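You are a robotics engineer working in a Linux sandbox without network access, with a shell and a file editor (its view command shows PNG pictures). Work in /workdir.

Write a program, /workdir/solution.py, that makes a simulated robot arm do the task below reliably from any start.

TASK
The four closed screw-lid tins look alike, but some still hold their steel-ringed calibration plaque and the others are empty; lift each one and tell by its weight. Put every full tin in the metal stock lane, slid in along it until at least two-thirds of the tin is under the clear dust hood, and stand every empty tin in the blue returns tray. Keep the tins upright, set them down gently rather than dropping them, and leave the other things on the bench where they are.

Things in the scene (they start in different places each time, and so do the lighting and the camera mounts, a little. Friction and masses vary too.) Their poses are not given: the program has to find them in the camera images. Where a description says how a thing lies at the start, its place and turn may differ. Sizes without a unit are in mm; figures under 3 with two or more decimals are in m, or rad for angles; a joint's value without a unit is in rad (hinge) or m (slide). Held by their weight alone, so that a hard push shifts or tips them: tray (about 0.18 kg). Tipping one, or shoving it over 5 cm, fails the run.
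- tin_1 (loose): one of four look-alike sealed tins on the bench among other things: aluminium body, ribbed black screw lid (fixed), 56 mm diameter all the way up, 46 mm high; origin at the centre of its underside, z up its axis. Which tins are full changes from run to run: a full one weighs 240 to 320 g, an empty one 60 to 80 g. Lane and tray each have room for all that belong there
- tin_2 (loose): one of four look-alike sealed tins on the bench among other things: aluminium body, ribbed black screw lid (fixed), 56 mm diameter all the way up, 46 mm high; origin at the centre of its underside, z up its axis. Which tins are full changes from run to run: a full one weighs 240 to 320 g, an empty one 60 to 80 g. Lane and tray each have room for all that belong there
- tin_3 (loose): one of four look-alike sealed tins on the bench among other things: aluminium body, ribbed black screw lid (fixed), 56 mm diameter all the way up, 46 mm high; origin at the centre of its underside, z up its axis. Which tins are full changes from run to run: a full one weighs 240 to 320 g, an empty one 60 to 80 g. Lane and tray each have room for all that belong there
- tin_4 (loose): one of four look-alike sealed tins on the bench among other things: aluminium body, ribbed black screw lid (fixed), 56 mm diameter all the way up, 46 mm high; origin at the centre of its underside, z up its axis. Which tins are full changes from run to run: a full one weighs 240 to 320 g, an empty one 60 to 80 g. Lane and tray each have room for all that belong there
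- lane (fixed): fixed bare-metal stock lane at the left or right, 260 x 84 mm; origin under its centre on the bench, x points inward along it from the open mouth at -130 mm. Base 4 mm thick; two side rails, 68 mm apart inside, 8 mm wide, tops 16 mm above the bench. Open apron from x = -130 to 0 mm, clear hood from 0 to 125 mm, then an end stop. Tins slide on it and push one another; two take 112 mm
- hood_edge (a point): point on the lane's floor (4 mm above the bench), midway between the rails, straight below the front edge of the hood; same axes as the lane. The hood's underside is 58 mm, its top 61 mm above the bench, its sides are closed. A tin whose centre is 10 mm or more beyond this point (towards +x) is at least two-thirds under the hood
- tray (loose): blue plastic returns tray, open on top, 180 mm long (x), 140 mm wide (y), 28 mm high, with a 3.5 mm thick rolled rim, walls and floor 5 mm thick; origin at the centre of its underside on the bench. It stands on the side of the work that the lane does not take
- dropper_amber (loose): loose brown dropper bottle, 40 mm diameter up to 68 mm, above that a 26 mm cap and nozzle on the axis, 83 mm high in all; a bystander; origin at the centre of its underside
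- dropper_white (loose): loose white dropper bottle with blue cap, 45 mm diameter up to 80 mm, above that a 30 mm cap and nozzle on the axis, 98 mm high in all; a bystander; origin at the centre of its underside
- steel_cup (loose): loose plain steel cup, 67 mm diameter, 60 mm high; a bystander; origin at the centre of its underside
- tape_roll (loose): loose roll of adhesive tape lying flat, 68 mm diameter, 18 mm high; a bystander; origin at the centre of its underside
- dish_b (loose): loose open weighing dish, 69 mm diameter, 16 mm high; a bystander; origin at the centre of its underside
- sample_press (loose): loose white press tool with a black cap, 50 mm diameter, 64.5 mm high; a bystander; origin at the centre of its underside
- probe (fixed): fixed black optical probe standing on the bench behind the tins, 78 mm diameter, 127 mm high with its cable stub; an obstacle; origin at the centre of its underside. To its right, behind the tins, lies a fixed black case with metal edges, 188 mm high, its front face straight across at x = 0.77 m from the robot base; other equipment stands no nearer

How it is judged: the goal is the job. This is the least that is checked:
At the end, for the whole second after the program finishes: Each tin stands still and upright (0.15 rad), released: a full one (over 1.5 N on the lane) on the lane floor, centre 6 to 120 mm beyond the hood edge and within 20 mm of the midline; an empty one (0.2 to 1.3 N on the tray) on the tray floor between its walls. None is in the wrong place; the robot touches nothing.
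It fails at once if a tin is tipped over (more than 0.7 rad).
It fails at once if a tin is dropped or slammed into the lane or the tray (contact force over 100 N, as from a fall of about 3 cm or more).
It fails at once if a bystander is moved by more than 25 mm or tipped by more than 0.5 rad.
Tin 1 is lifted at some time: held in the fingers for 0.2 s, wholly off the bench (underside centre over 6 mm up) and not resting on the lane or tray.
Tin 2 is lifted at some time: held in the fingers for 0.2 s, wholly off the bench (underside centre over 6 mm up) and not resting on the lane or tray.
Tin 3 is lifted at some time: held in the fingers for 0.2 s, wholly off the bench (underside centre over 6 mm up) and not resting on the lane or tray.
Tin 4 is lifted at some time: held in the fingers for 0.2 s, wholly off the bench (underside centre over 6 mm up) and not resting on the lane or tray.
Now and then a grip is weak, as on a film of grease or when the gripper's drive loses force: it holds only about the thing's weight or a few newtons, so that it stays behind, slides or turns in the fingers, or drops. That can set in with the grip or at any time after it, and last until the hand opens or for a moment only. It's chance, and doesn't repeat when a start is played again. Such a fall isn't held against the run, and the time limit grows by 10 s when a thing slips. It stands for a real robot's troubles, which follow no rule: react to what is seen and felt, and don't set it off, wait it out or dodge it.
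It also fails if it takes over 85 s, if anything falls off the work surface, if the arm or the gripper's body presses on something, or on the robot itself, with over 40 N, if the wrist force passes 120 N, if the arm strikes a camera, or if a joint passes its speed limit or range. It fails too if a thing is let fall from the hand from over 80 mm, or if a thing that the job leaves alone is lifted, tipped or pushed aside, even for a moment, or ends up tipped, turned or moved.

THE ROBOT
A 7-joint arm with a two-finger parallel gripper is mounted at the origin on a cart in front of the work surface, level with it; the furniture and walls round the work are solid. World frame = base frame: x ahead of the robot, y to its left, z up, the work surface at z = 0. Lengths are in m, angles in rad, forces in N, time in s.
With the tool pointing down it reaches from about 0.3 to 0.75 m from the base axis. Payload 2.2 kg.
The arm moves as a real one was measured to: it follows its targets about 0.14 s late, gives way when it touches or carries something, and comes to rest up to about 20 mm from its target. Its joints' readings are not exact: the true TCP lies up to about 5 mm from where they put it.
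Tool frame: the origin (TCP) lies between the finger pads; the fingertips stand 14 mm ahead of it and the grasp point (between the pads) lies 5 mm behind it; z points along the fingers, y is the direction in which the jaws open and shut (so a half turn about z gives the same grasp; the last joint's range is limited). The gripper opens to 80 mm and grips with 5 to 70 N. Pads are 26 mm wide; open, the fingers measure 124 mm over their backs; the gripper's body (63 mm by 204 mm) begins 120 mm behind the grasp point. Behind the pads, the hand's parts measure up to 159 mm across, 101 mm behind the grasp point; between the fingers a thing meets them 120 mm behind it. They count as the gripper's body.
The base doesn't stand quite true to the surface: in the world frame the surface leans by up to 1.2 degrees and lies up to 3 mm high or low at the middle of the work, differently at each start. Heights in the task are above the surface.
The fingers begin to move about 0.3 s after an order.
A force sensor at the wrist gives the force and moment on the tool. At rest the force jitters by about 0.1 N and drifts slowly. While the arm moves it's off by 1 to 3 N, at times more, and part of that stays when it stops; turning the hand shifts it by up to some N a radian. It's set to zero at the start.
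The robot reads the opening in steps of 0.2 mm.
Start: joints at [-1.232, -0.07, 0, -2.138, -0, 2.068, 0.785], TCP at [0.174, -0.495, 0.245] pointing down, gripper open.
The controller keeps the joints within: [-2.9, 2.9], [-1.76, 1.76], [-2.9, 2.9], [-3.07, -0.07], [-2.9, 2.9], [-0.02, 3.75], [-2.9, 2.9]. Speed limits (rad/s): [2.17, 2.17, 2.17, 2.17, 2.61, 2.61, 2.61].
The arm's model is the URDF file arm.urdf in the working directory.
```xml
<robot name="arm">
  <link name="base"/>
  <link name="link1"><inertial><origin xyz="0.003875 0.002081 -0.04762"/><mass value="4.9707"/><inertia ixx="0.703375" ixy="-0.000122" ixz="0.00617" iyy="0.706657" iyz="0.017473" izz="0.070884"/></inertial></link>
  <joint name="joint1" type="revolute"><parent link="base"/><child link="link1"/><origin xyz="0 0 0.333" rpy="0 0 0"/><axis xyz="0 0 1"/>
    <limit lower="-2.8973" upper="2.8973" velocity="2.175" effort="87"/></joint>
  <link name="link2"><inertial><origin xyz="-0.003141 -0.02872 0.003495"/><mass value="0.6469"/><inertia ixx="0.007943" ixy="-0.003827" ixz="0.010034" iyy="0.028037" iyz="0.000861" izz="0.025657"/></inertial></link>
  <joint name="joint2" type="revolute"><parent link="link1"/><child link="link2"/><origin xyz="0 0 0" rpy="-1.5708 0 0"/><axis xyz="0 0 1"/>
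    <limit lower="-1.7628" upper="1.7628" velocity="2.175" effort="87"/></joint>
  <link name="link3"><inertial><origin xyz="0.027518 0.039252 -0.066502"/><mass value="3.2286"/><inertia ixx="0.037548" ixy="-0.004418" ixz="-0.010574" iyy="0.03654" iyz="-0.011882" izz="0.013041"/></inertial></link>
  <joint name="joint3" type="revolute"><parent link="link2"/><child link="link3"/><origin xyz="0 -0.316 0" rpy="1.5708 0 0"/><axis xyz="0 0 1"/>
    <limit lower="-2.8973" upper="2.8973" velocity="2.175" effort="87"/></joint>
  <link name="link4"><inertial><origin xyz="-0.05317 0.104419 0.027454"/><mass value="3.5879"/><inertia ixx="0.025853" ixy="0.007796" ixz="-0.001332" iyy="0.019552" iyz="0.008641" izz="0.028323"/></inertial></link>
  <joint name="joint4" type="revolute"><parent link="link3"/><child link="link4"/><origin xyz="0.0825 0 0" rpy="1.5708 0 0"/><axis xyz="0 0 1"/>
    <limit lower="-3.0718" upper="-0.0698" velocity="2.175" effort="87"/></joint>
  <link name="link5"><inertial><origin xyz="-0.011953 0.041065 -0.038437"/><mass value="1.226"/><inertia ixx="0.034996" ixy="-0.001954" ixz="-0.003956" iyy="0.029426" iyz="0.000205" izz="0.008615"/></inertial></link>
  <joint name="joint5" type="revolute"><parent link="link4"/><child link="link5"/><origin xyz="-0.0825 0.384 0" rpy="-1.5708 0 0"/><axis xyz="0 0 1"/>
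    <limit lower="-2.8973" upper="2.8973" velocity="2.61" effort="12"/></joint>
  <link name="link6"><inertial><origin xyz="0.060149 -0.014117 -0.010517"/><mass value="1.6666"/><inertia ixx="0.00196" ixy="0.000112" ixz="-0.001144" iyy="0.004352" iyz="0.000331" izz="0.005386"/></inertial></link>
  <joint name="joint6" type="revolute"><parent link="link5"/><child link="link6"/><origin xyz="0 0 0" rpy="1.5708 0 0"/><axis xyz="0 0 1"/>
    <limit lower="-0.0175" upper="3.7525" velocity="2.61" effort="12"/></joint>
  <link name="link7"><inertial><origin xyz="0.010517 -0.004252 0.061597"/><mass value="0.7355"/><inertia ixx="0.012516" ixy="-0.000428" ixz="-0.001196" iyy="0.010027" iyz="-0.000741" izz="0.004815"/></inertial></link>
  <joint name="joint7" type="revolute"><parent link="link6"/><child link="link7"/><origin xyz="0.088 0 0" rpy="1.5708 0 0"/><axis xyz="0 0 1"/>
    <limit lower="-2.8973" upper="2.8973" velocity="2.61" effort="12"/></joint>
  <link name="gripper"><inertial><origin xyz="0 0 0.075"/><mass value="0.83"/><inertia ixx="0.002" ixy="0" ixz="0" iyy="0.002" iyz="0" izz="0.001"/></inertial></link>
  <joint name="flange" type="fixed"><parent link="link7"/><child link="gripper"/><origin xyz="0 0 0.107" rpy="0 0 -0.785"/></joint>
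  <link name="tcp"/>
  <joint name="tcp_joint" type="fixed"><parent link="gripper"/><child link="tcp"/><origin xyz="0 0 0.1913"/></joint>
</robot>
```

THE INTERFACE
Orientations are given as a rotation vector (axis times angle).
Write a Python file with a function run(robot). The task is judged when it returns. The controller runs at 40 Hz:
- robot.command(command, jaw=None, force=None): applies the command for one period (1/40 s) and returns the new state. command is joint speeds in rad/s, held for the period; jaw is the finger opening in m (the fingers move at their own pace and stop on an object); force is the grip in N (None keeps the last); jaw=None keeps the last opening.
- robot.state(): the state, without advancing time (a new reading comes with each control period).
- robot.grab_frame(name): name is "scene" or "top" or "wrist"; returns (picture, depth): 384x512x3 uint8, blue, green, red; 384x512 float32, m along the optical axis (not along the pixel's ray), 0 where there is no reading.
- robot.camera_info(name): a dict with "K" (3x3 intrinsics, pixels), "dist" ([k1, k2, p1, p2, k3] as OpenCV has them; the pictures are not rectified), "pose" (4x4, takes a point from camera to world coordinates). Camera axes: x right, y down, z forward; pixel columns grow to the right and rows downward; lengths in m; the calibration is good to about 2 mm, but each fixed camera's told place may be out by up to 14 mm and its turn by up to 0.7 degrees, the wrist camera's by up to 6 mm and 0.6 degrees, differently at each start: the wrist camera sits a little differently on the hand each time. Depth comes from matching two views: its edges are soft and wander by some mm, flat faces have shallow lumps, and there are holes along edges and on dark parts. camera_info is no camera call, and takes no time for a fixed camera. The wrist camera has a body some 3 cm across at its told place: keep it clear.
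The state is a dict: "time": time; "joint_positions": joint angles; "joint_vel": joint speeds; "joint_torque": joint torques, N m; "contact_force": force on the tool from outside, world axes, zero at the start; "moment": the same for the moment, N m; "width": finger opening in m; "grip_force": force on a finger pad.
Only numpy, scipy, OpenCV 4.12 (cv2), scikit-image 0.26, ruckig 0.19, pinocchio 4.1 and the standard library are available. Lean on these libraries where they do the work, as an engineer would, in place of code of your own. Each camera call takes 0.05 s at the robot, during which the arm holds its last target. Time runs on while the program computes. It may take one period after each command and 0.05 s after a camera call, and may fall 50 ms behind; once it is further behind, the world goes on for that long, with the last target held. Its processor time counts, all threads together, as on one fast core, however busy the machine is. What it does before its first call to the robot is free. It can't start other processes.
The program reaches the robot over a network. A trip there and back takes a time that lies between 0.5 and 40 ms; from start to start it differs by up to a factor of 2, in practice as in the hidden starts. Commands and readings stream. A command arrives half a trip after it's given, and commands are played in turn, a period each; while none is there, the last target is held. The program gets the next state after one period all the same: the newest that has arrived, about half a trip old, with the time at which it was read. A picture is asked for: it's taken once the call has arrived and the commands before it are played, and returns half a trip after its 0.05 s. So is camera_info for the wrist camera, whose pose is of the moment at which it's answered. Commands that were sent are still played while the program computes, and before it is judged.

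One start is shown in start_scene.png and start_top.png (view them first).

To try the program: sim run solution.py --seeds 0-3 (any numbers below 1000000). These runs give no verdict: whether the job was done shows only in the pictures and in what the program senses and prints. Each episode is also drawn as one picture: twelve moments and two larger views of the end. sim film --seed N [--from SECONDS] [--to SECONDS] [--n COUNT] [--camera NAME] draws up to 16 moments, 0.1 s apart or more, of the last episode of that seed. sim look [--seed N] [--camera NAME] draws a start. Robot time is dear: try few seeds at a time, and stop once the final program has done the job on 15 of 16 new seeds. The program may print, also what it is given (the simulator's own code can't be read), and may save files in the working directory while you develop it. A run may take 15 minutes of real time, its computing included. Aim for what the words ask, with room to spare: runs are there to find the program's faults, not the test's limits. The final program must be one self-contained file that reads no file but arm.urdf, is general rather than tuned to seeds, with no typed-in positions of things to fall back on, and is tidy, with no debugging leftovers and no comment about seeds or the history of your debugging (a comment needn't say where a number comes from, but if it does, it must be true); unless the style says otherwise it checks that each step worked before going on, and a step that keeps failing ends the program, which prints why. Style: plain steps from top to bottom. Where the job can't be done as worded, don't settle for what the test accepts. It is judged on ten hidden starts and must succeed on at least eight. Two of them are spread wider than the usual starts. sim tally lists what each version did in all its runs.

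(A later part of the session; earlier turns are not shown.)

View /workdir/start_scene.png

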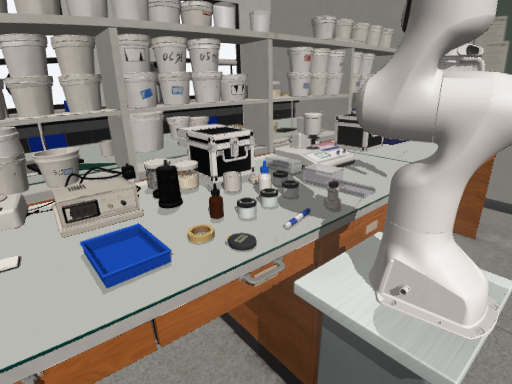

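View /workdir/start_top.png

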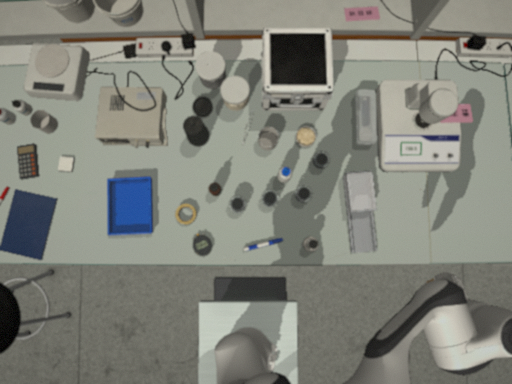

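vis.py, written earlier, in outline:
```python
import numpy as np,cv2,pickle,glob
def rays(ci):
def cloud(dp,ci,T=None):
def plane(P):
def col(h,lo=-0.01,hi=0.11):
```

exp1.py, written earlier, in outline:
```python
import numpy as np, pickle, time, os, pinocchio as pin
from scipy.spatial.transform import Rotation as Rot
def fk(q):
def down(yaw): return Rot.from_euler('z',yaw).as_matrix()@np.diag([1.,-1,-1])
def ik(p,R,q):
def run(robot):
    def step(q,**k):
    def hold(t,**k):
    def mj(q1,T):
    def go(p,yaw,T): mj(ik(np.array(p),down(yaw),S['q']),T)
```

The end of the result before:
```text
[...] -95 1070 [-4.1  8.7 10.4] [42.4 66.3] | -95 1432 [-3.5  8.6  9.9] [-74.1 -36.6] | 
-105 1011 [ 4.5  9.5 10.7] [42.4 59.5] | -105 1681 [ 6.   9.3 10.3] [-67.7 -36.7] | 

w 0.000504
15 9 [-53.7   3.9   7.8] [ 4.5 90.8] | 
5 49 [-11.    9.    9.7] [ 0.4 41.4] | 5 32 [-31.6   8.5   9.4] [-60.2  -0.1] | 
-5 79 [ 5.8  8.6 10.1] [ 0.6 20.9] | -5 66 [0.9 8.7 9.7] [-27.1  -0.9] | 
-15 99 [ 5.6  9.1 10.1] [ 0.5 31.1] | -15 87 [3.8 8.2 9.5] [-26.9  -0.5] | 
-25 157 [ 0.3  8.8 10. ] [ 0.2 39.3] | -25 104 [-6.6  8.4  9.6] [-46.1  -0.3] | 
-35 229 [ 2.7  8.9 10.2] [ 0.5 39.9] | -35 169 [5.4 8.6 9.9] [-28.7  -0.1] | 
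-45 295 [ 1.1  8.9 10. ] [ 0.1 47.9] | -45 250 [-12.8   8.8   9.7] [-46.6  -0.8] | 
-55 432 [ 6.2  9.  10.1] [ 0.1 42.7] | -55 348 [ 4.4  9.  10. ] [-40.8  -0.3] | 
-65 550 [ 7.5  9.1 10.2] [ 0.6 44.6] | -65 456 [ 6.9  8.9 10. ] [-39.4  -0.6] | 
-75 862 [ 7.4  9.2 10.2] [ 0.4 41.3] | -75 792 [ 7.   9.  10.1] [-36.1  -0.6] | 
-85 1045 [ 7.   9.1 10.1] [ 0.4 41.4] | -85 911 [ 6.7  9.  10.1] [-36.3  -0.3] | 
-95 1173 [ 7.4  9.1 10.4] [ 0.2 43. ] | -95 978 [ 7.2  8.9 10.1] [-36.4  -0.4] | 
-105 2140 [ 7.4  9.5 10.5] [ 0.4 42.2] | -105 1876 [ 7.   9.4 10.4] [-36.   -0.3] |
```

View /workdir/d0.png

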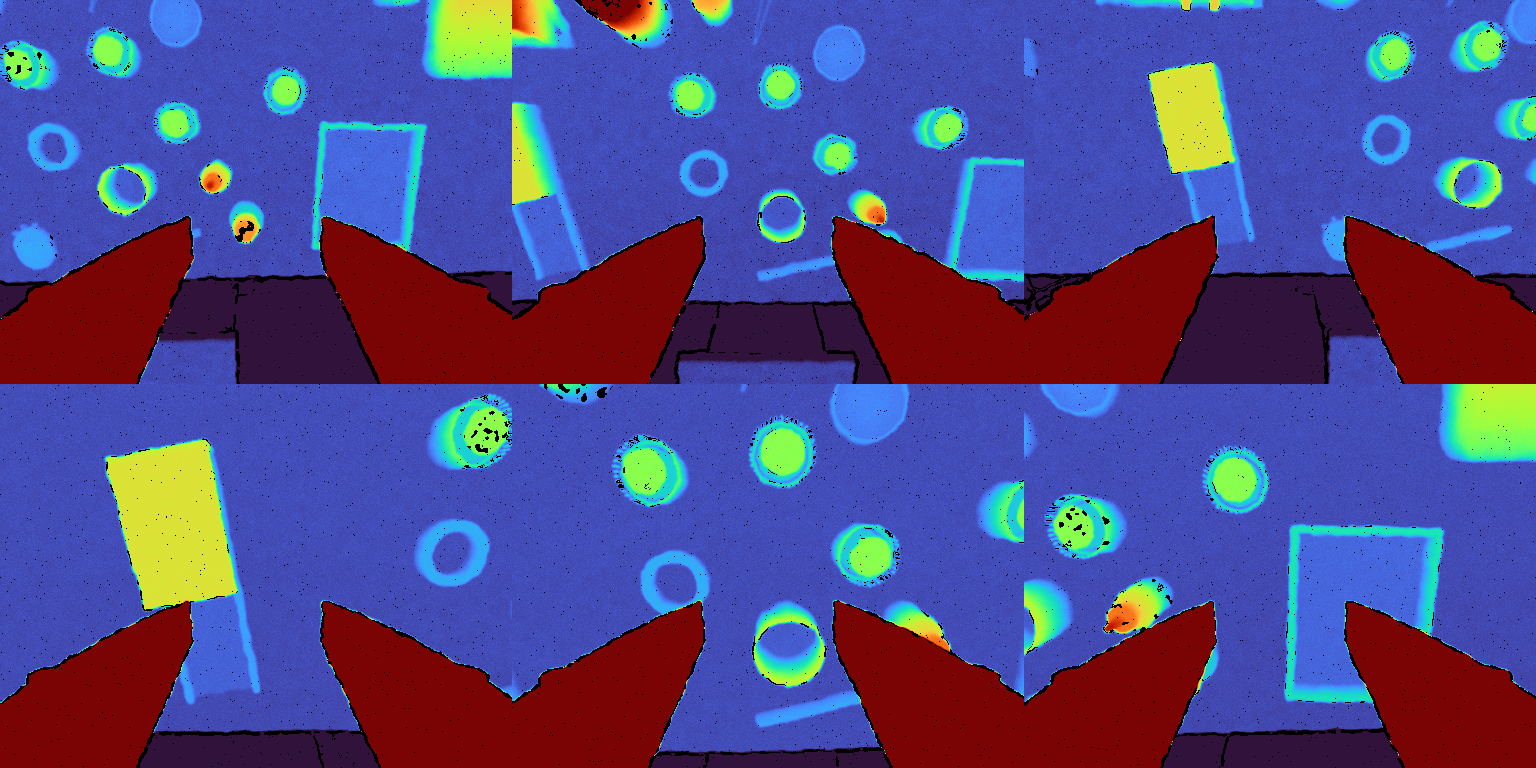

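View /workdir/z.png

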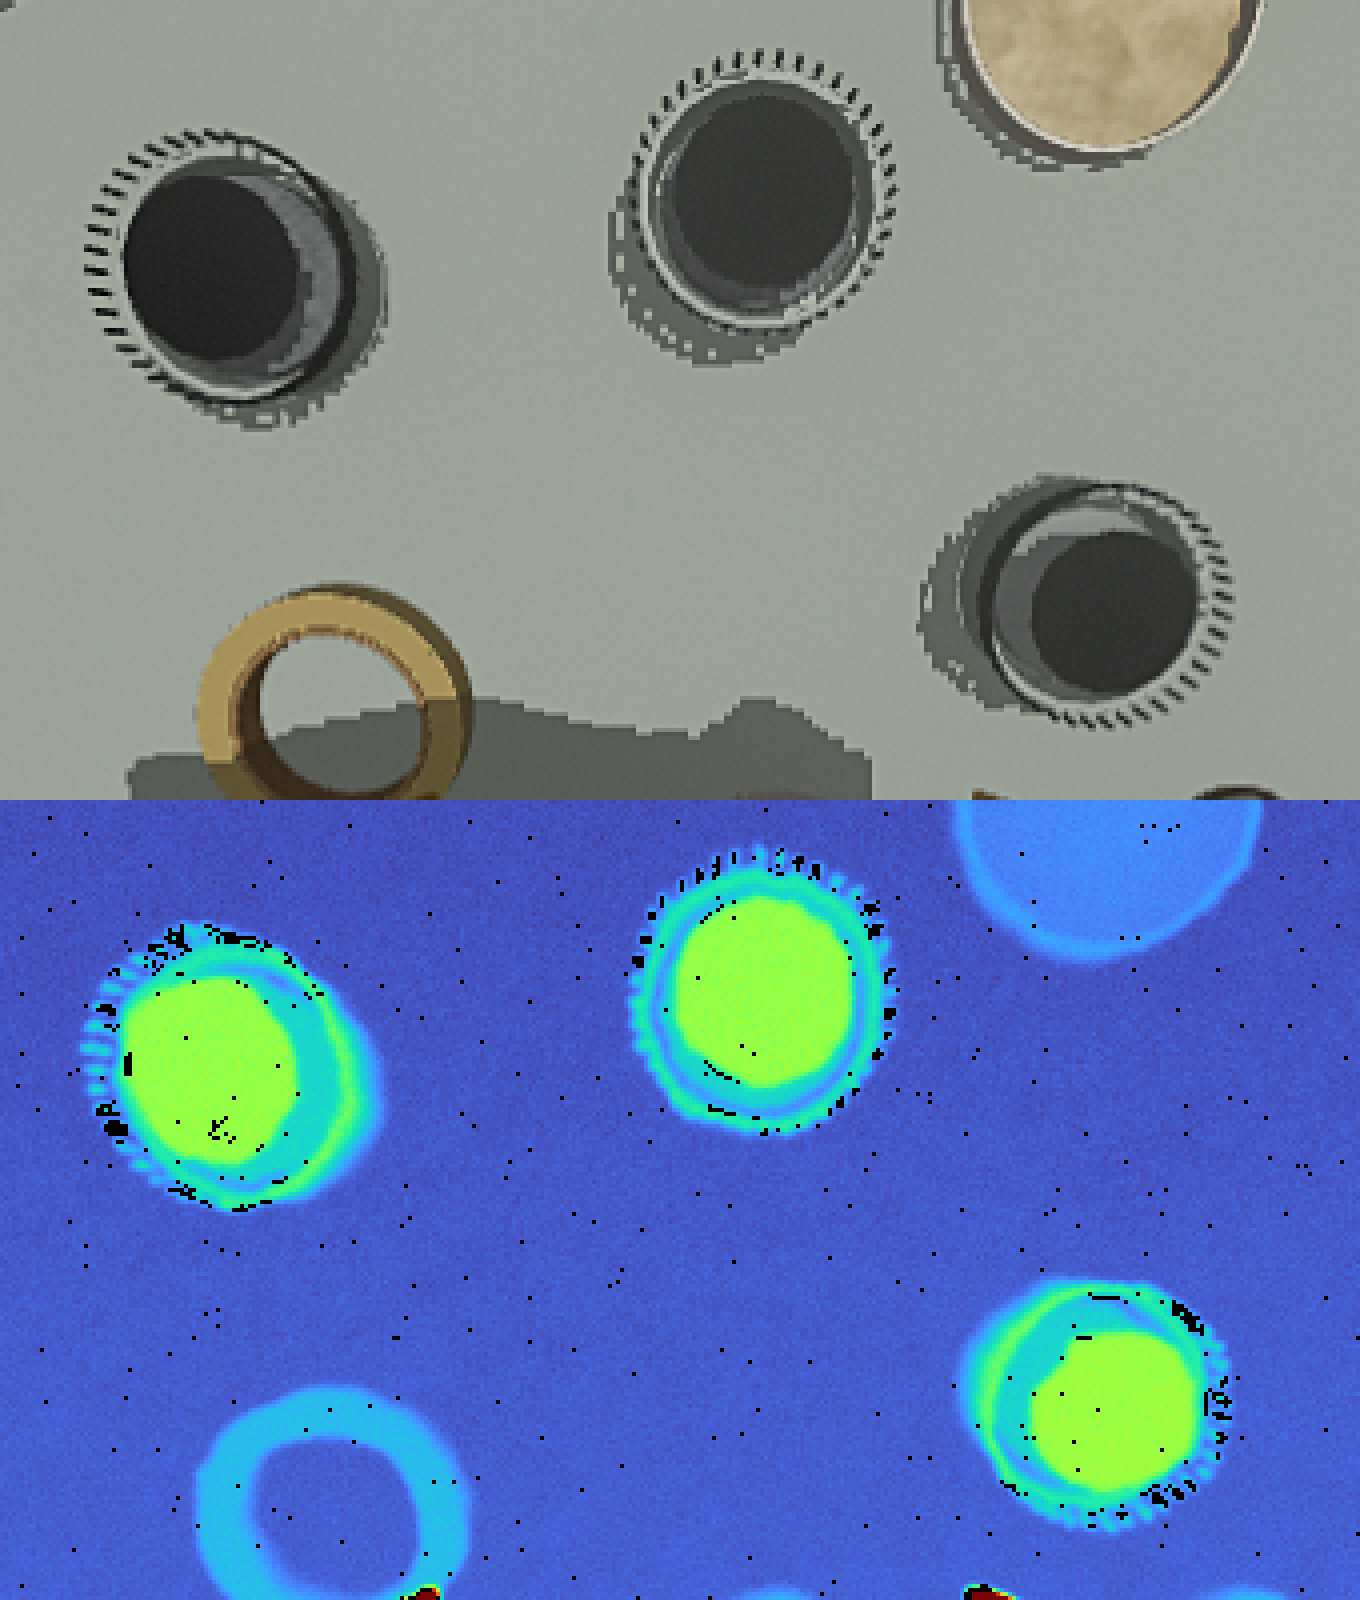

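```bash
cd /workdir; cat > ident.py <<'E'
from vis import *
from exp1 import *
np.set_printoptions(precision=3,suppress=True,linewidth=160)
for f in sorted(glob.glob('data/e1*')):
  L,P=pickle.load(open(f,'rb'))
  g=lambda k:np.array([l[k] for l in L])
  t=g('time');q=g('joint_positions');v=g('joint_vel');qt=g('qt')
  print(np.unique(np.diff(t).round(3),return_counts=True))
  tau=g('joint_torque')-np.array([pin.computeGeneralizedGravity(M,D,x).copy() for x in q])
  Js=[pin.computeFrameJacobian(M,D,x,M.getFrameId('gripper'),pin.LOCAL_WORLD_ALIGNED).copy() for x in q]
  Jt=[pin.computeFrameJacobian(M,D,x,F,pin.LOCAL_WORLD_ALIGNED).copy() for x in q]
  for nm,JJ in (('flange',Js),('tcp',Jt)):
   for d in (0.5,1,1.5,2,2.5,3,4):
    qd=np.array([np.interp(np.arange(len(t))-d,np.arange(len(t)),qt[:,j]) for j in range(7)]).T
    A=[]
    for i in range(len(t)):
        e=qd[i]-q[i];J=JJ[i];a=J[:3].T@J[:3];b=J[3:].T@J[3:]
        A.append(np.c_[np.diag(e),a@e,b@e,-np.diag(v[i]),-a@v[i],-b@v[i],np.eye(7)])
    A=np.vstack(A);x=np.linalg.lstsq(A,tau.ravel(),rcond=None)[0]
    print(nm,d,(A@x-tau.ravel()).std().round(3),x[:18])
E
python3 ident.py
```

```text
(array([0.025, 0.083]), array([1993,   14]))
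flange 0.5 0.087 [  31.2     29.422   61.422   23.513 -285.791   24.205    9.567  376.314   15.122    4.497    6.101    0.902    5.442   -2.268    2.35     1.04    36.5
    2.129]
flange 1 0.085 [  37.285   28.467   55.594   24.924 -287.619   24.674    8.262  416.383   16.912    4.661    5.868   -1.37     5.628   -1.931    2.145    0.813   36.996
    2.104]
flange 1.5 0.113 [  43.633   27.559   50.332   26.007 -255.508   24.923    6.732  453.139   18.624    4.715    5.642   -3.347    5.693   -1.547    1.882    0.585   36.124
    2.025]
flange 2 0.162 [  51.649   26.515   45.19    26.793 -122.9     24.937    4.885  488.819   20.421    4.764    5.416   -5.804    5.672   -1.099    1.578    0.365   34.354
    1.906]
flange 2.5 0.213 [ 58.508  25.904  41.387  27.123  53.936  24.808   3.243 515.267  21.855   4.561   5.224  -7.562   5.506  -0.635   1.244   0.195  30.888   1.72 ]
flange 3 0.274 [ 65.325  25.537  38.738  27.022 318.557  24.506   1.676 533.893  23.073   4.213   5.044  -9.54    5.23   -0.149   0.894   0.066  26.292   1.486]
flange 4 0.383 [ 71.293  26.227  38.394  25.758 881.717  23.75    0.057 534.693  23.97    2.828   4.651 -11.278   4.374   0.691   0.19   -0.043  13.883   0.905]
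tcp 0.5 0.225 [    44.359     50.165     67.584     14.467 -16992.804     26.646     14.457    316.339      8.507      6.11       7.932     -6.839      4.112     -1.99
      3.37       1.66      30.284      1.219]
tcp 1 0.229 [    50.837     51.266     63.177     15.401 -13557.476     27.276     14.224    348.625      9.255      6.201      7.675     -9.055      4.331     -1.707
      3.206      1.496     30.582      1.158]
tcp 1.5 0.244 [    57.087     52.193     59.165     16.176 -10305.719     27.644     13.703    378.        10.028      6.116      7.349    -11.018      4.472     -1.392
      2.966      1.299     29.749      1.082]
tcp 2 0.273 [   64.267    52.858    55.228    16.839 -6601.191    27.723    12.883   406.242    10.919     5.963     6.965   -13.353     4.565    -1.057     2.671
     1.086    28.171     0.994]
tcp 2.5 0.306 [   69.825    53.424    52.264    17.273 -3528.85     27.604    12.032   426.967    11.692     5.528     6.529   -15.083     4.552    -0.697     2.323
     0.878    25.223     0.883]
tcp 3 0.349 [  74.599   53.758   50.143   17.519 -488.039   27.246   11.1    441.315   12.432    4.925    6.046  -16.947    4.46    -0.347    1.939    0.681   21.365
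    0.755]
tcp 4 0.433 [  76.597   53.902   49.462   17.432 3082.021   26.244    9.829  441.523   13.254    3.142    4.919  -18.732    4.       0.32     1.113    0.351   11.118
    0.453]
(array([0.025, 0.092, 0.1  ]), array([1993,   12,    2]))
flange 0.5 0.104 [  31.837   30.817   58.676   23.704 -397.801   23.022    9.829  342.035   14.729    4.864    6.368    5.717    5.449   -2.59     2.365    1.101   35.094
    2.282]
flange 1 0.07 [ 37.934  30.019  52.936  25.348 561.917  23.594   8.707 381.503  16.523   5.082   6.141   3.751   5.693  -2.523   2.201   0.887  36.211   2.281]
flange 1.5 0.063 [  44.549   29.131   47.496   26.723 1516.665   23.945    7.259  419.567   18.312    5.211    5.903    2.006    5.828   -2.378    1.973    0.654   36.177
    2.23 ]
flange 2 0.097 [  53.291   27.935   41.807   27.883 2576.854   24.054    5.37   459.01    20.292    5.38     5.646   -0.209    5.894   -2.137    1.7      0.413   35.458
    2.146]
flange 2.5 0.145 [  61.524   27.017   37.145   28.602 3502.598   23.993    3.525  491.609   22.012    5.316    5.418   -1.868    5.814   -1.799    1.389    0.213   33.109
    1.992]
flange 3 0.206 [  70.733   26.164   33.199   28.917 4394.157   23.738    1.586  519.346   23.647    5.14     5.201   -3.788    5.629   -1.343    1.054    0.047   29.663
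    1.788]
flange 4 0.322 [  82.665   25.975   30.164   28.241 5419.449   23.01    -0.973  540.012   25.443    3.912    4.809   -5.714    4.887   -0.23     0.365   -0.103   18.727
    1.217]
tcp 0.5 0.227 [   44.406    49.902    63.968    15.215 -4482.803    25.341    14.164   287.162     8.627     6.476     8.179    -1.504     4.13     -8.178     3.336
     1.687    29.106     1.384]
tcp 1 0.22 [   51.198    51.186    59.713    16.298 -3854.732    26.103    14.084   318.927     9.376     6.67      7.971    -3.415     4.378    -7.822     3.221
     1.547    29.909     1.331]
tcp 1.5 0.223 [   58.103    52.263    55.654    17.244 -3220.33     26.61     13.669   349.298    10.178     6.71      7.683    -5.143     4.558    -7.348     3.029
     1.362    29.753     1.263]
tcp 2 0.239 [   66.525    53.045    51.407    18.116 -2486.924    26.833    12.891   380.448    11.148     6.727     7.331    -7.238     4.703    -6.643     2.78
     1.151    29.019     1.186]
tcp 2.5 0.265 [   73.893    53.69     47.897    18.763 -1827.336    26.83     11.983   405.913    12.051     6.46      6.919    -8.861     4.747    -5.819     2.47
     0.938    26.963     1.084]
tcp 3 0.303 [   81.418    54.075    44.918    19.237 -1157.87     26.566    10.895   427.236    12.992     6.038     6.456   -10.656     4.72     -4.741     2.119
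     0.73     24.02      0.963]
tcp 4 0.386 [  89.305   54.418   42.427   19.489 -273.758   25.657    9.158  442.476   14.261    4.366    5.382  -12.595    4.358   -2.392    1.336    0.386   14.96
    0.654]
```

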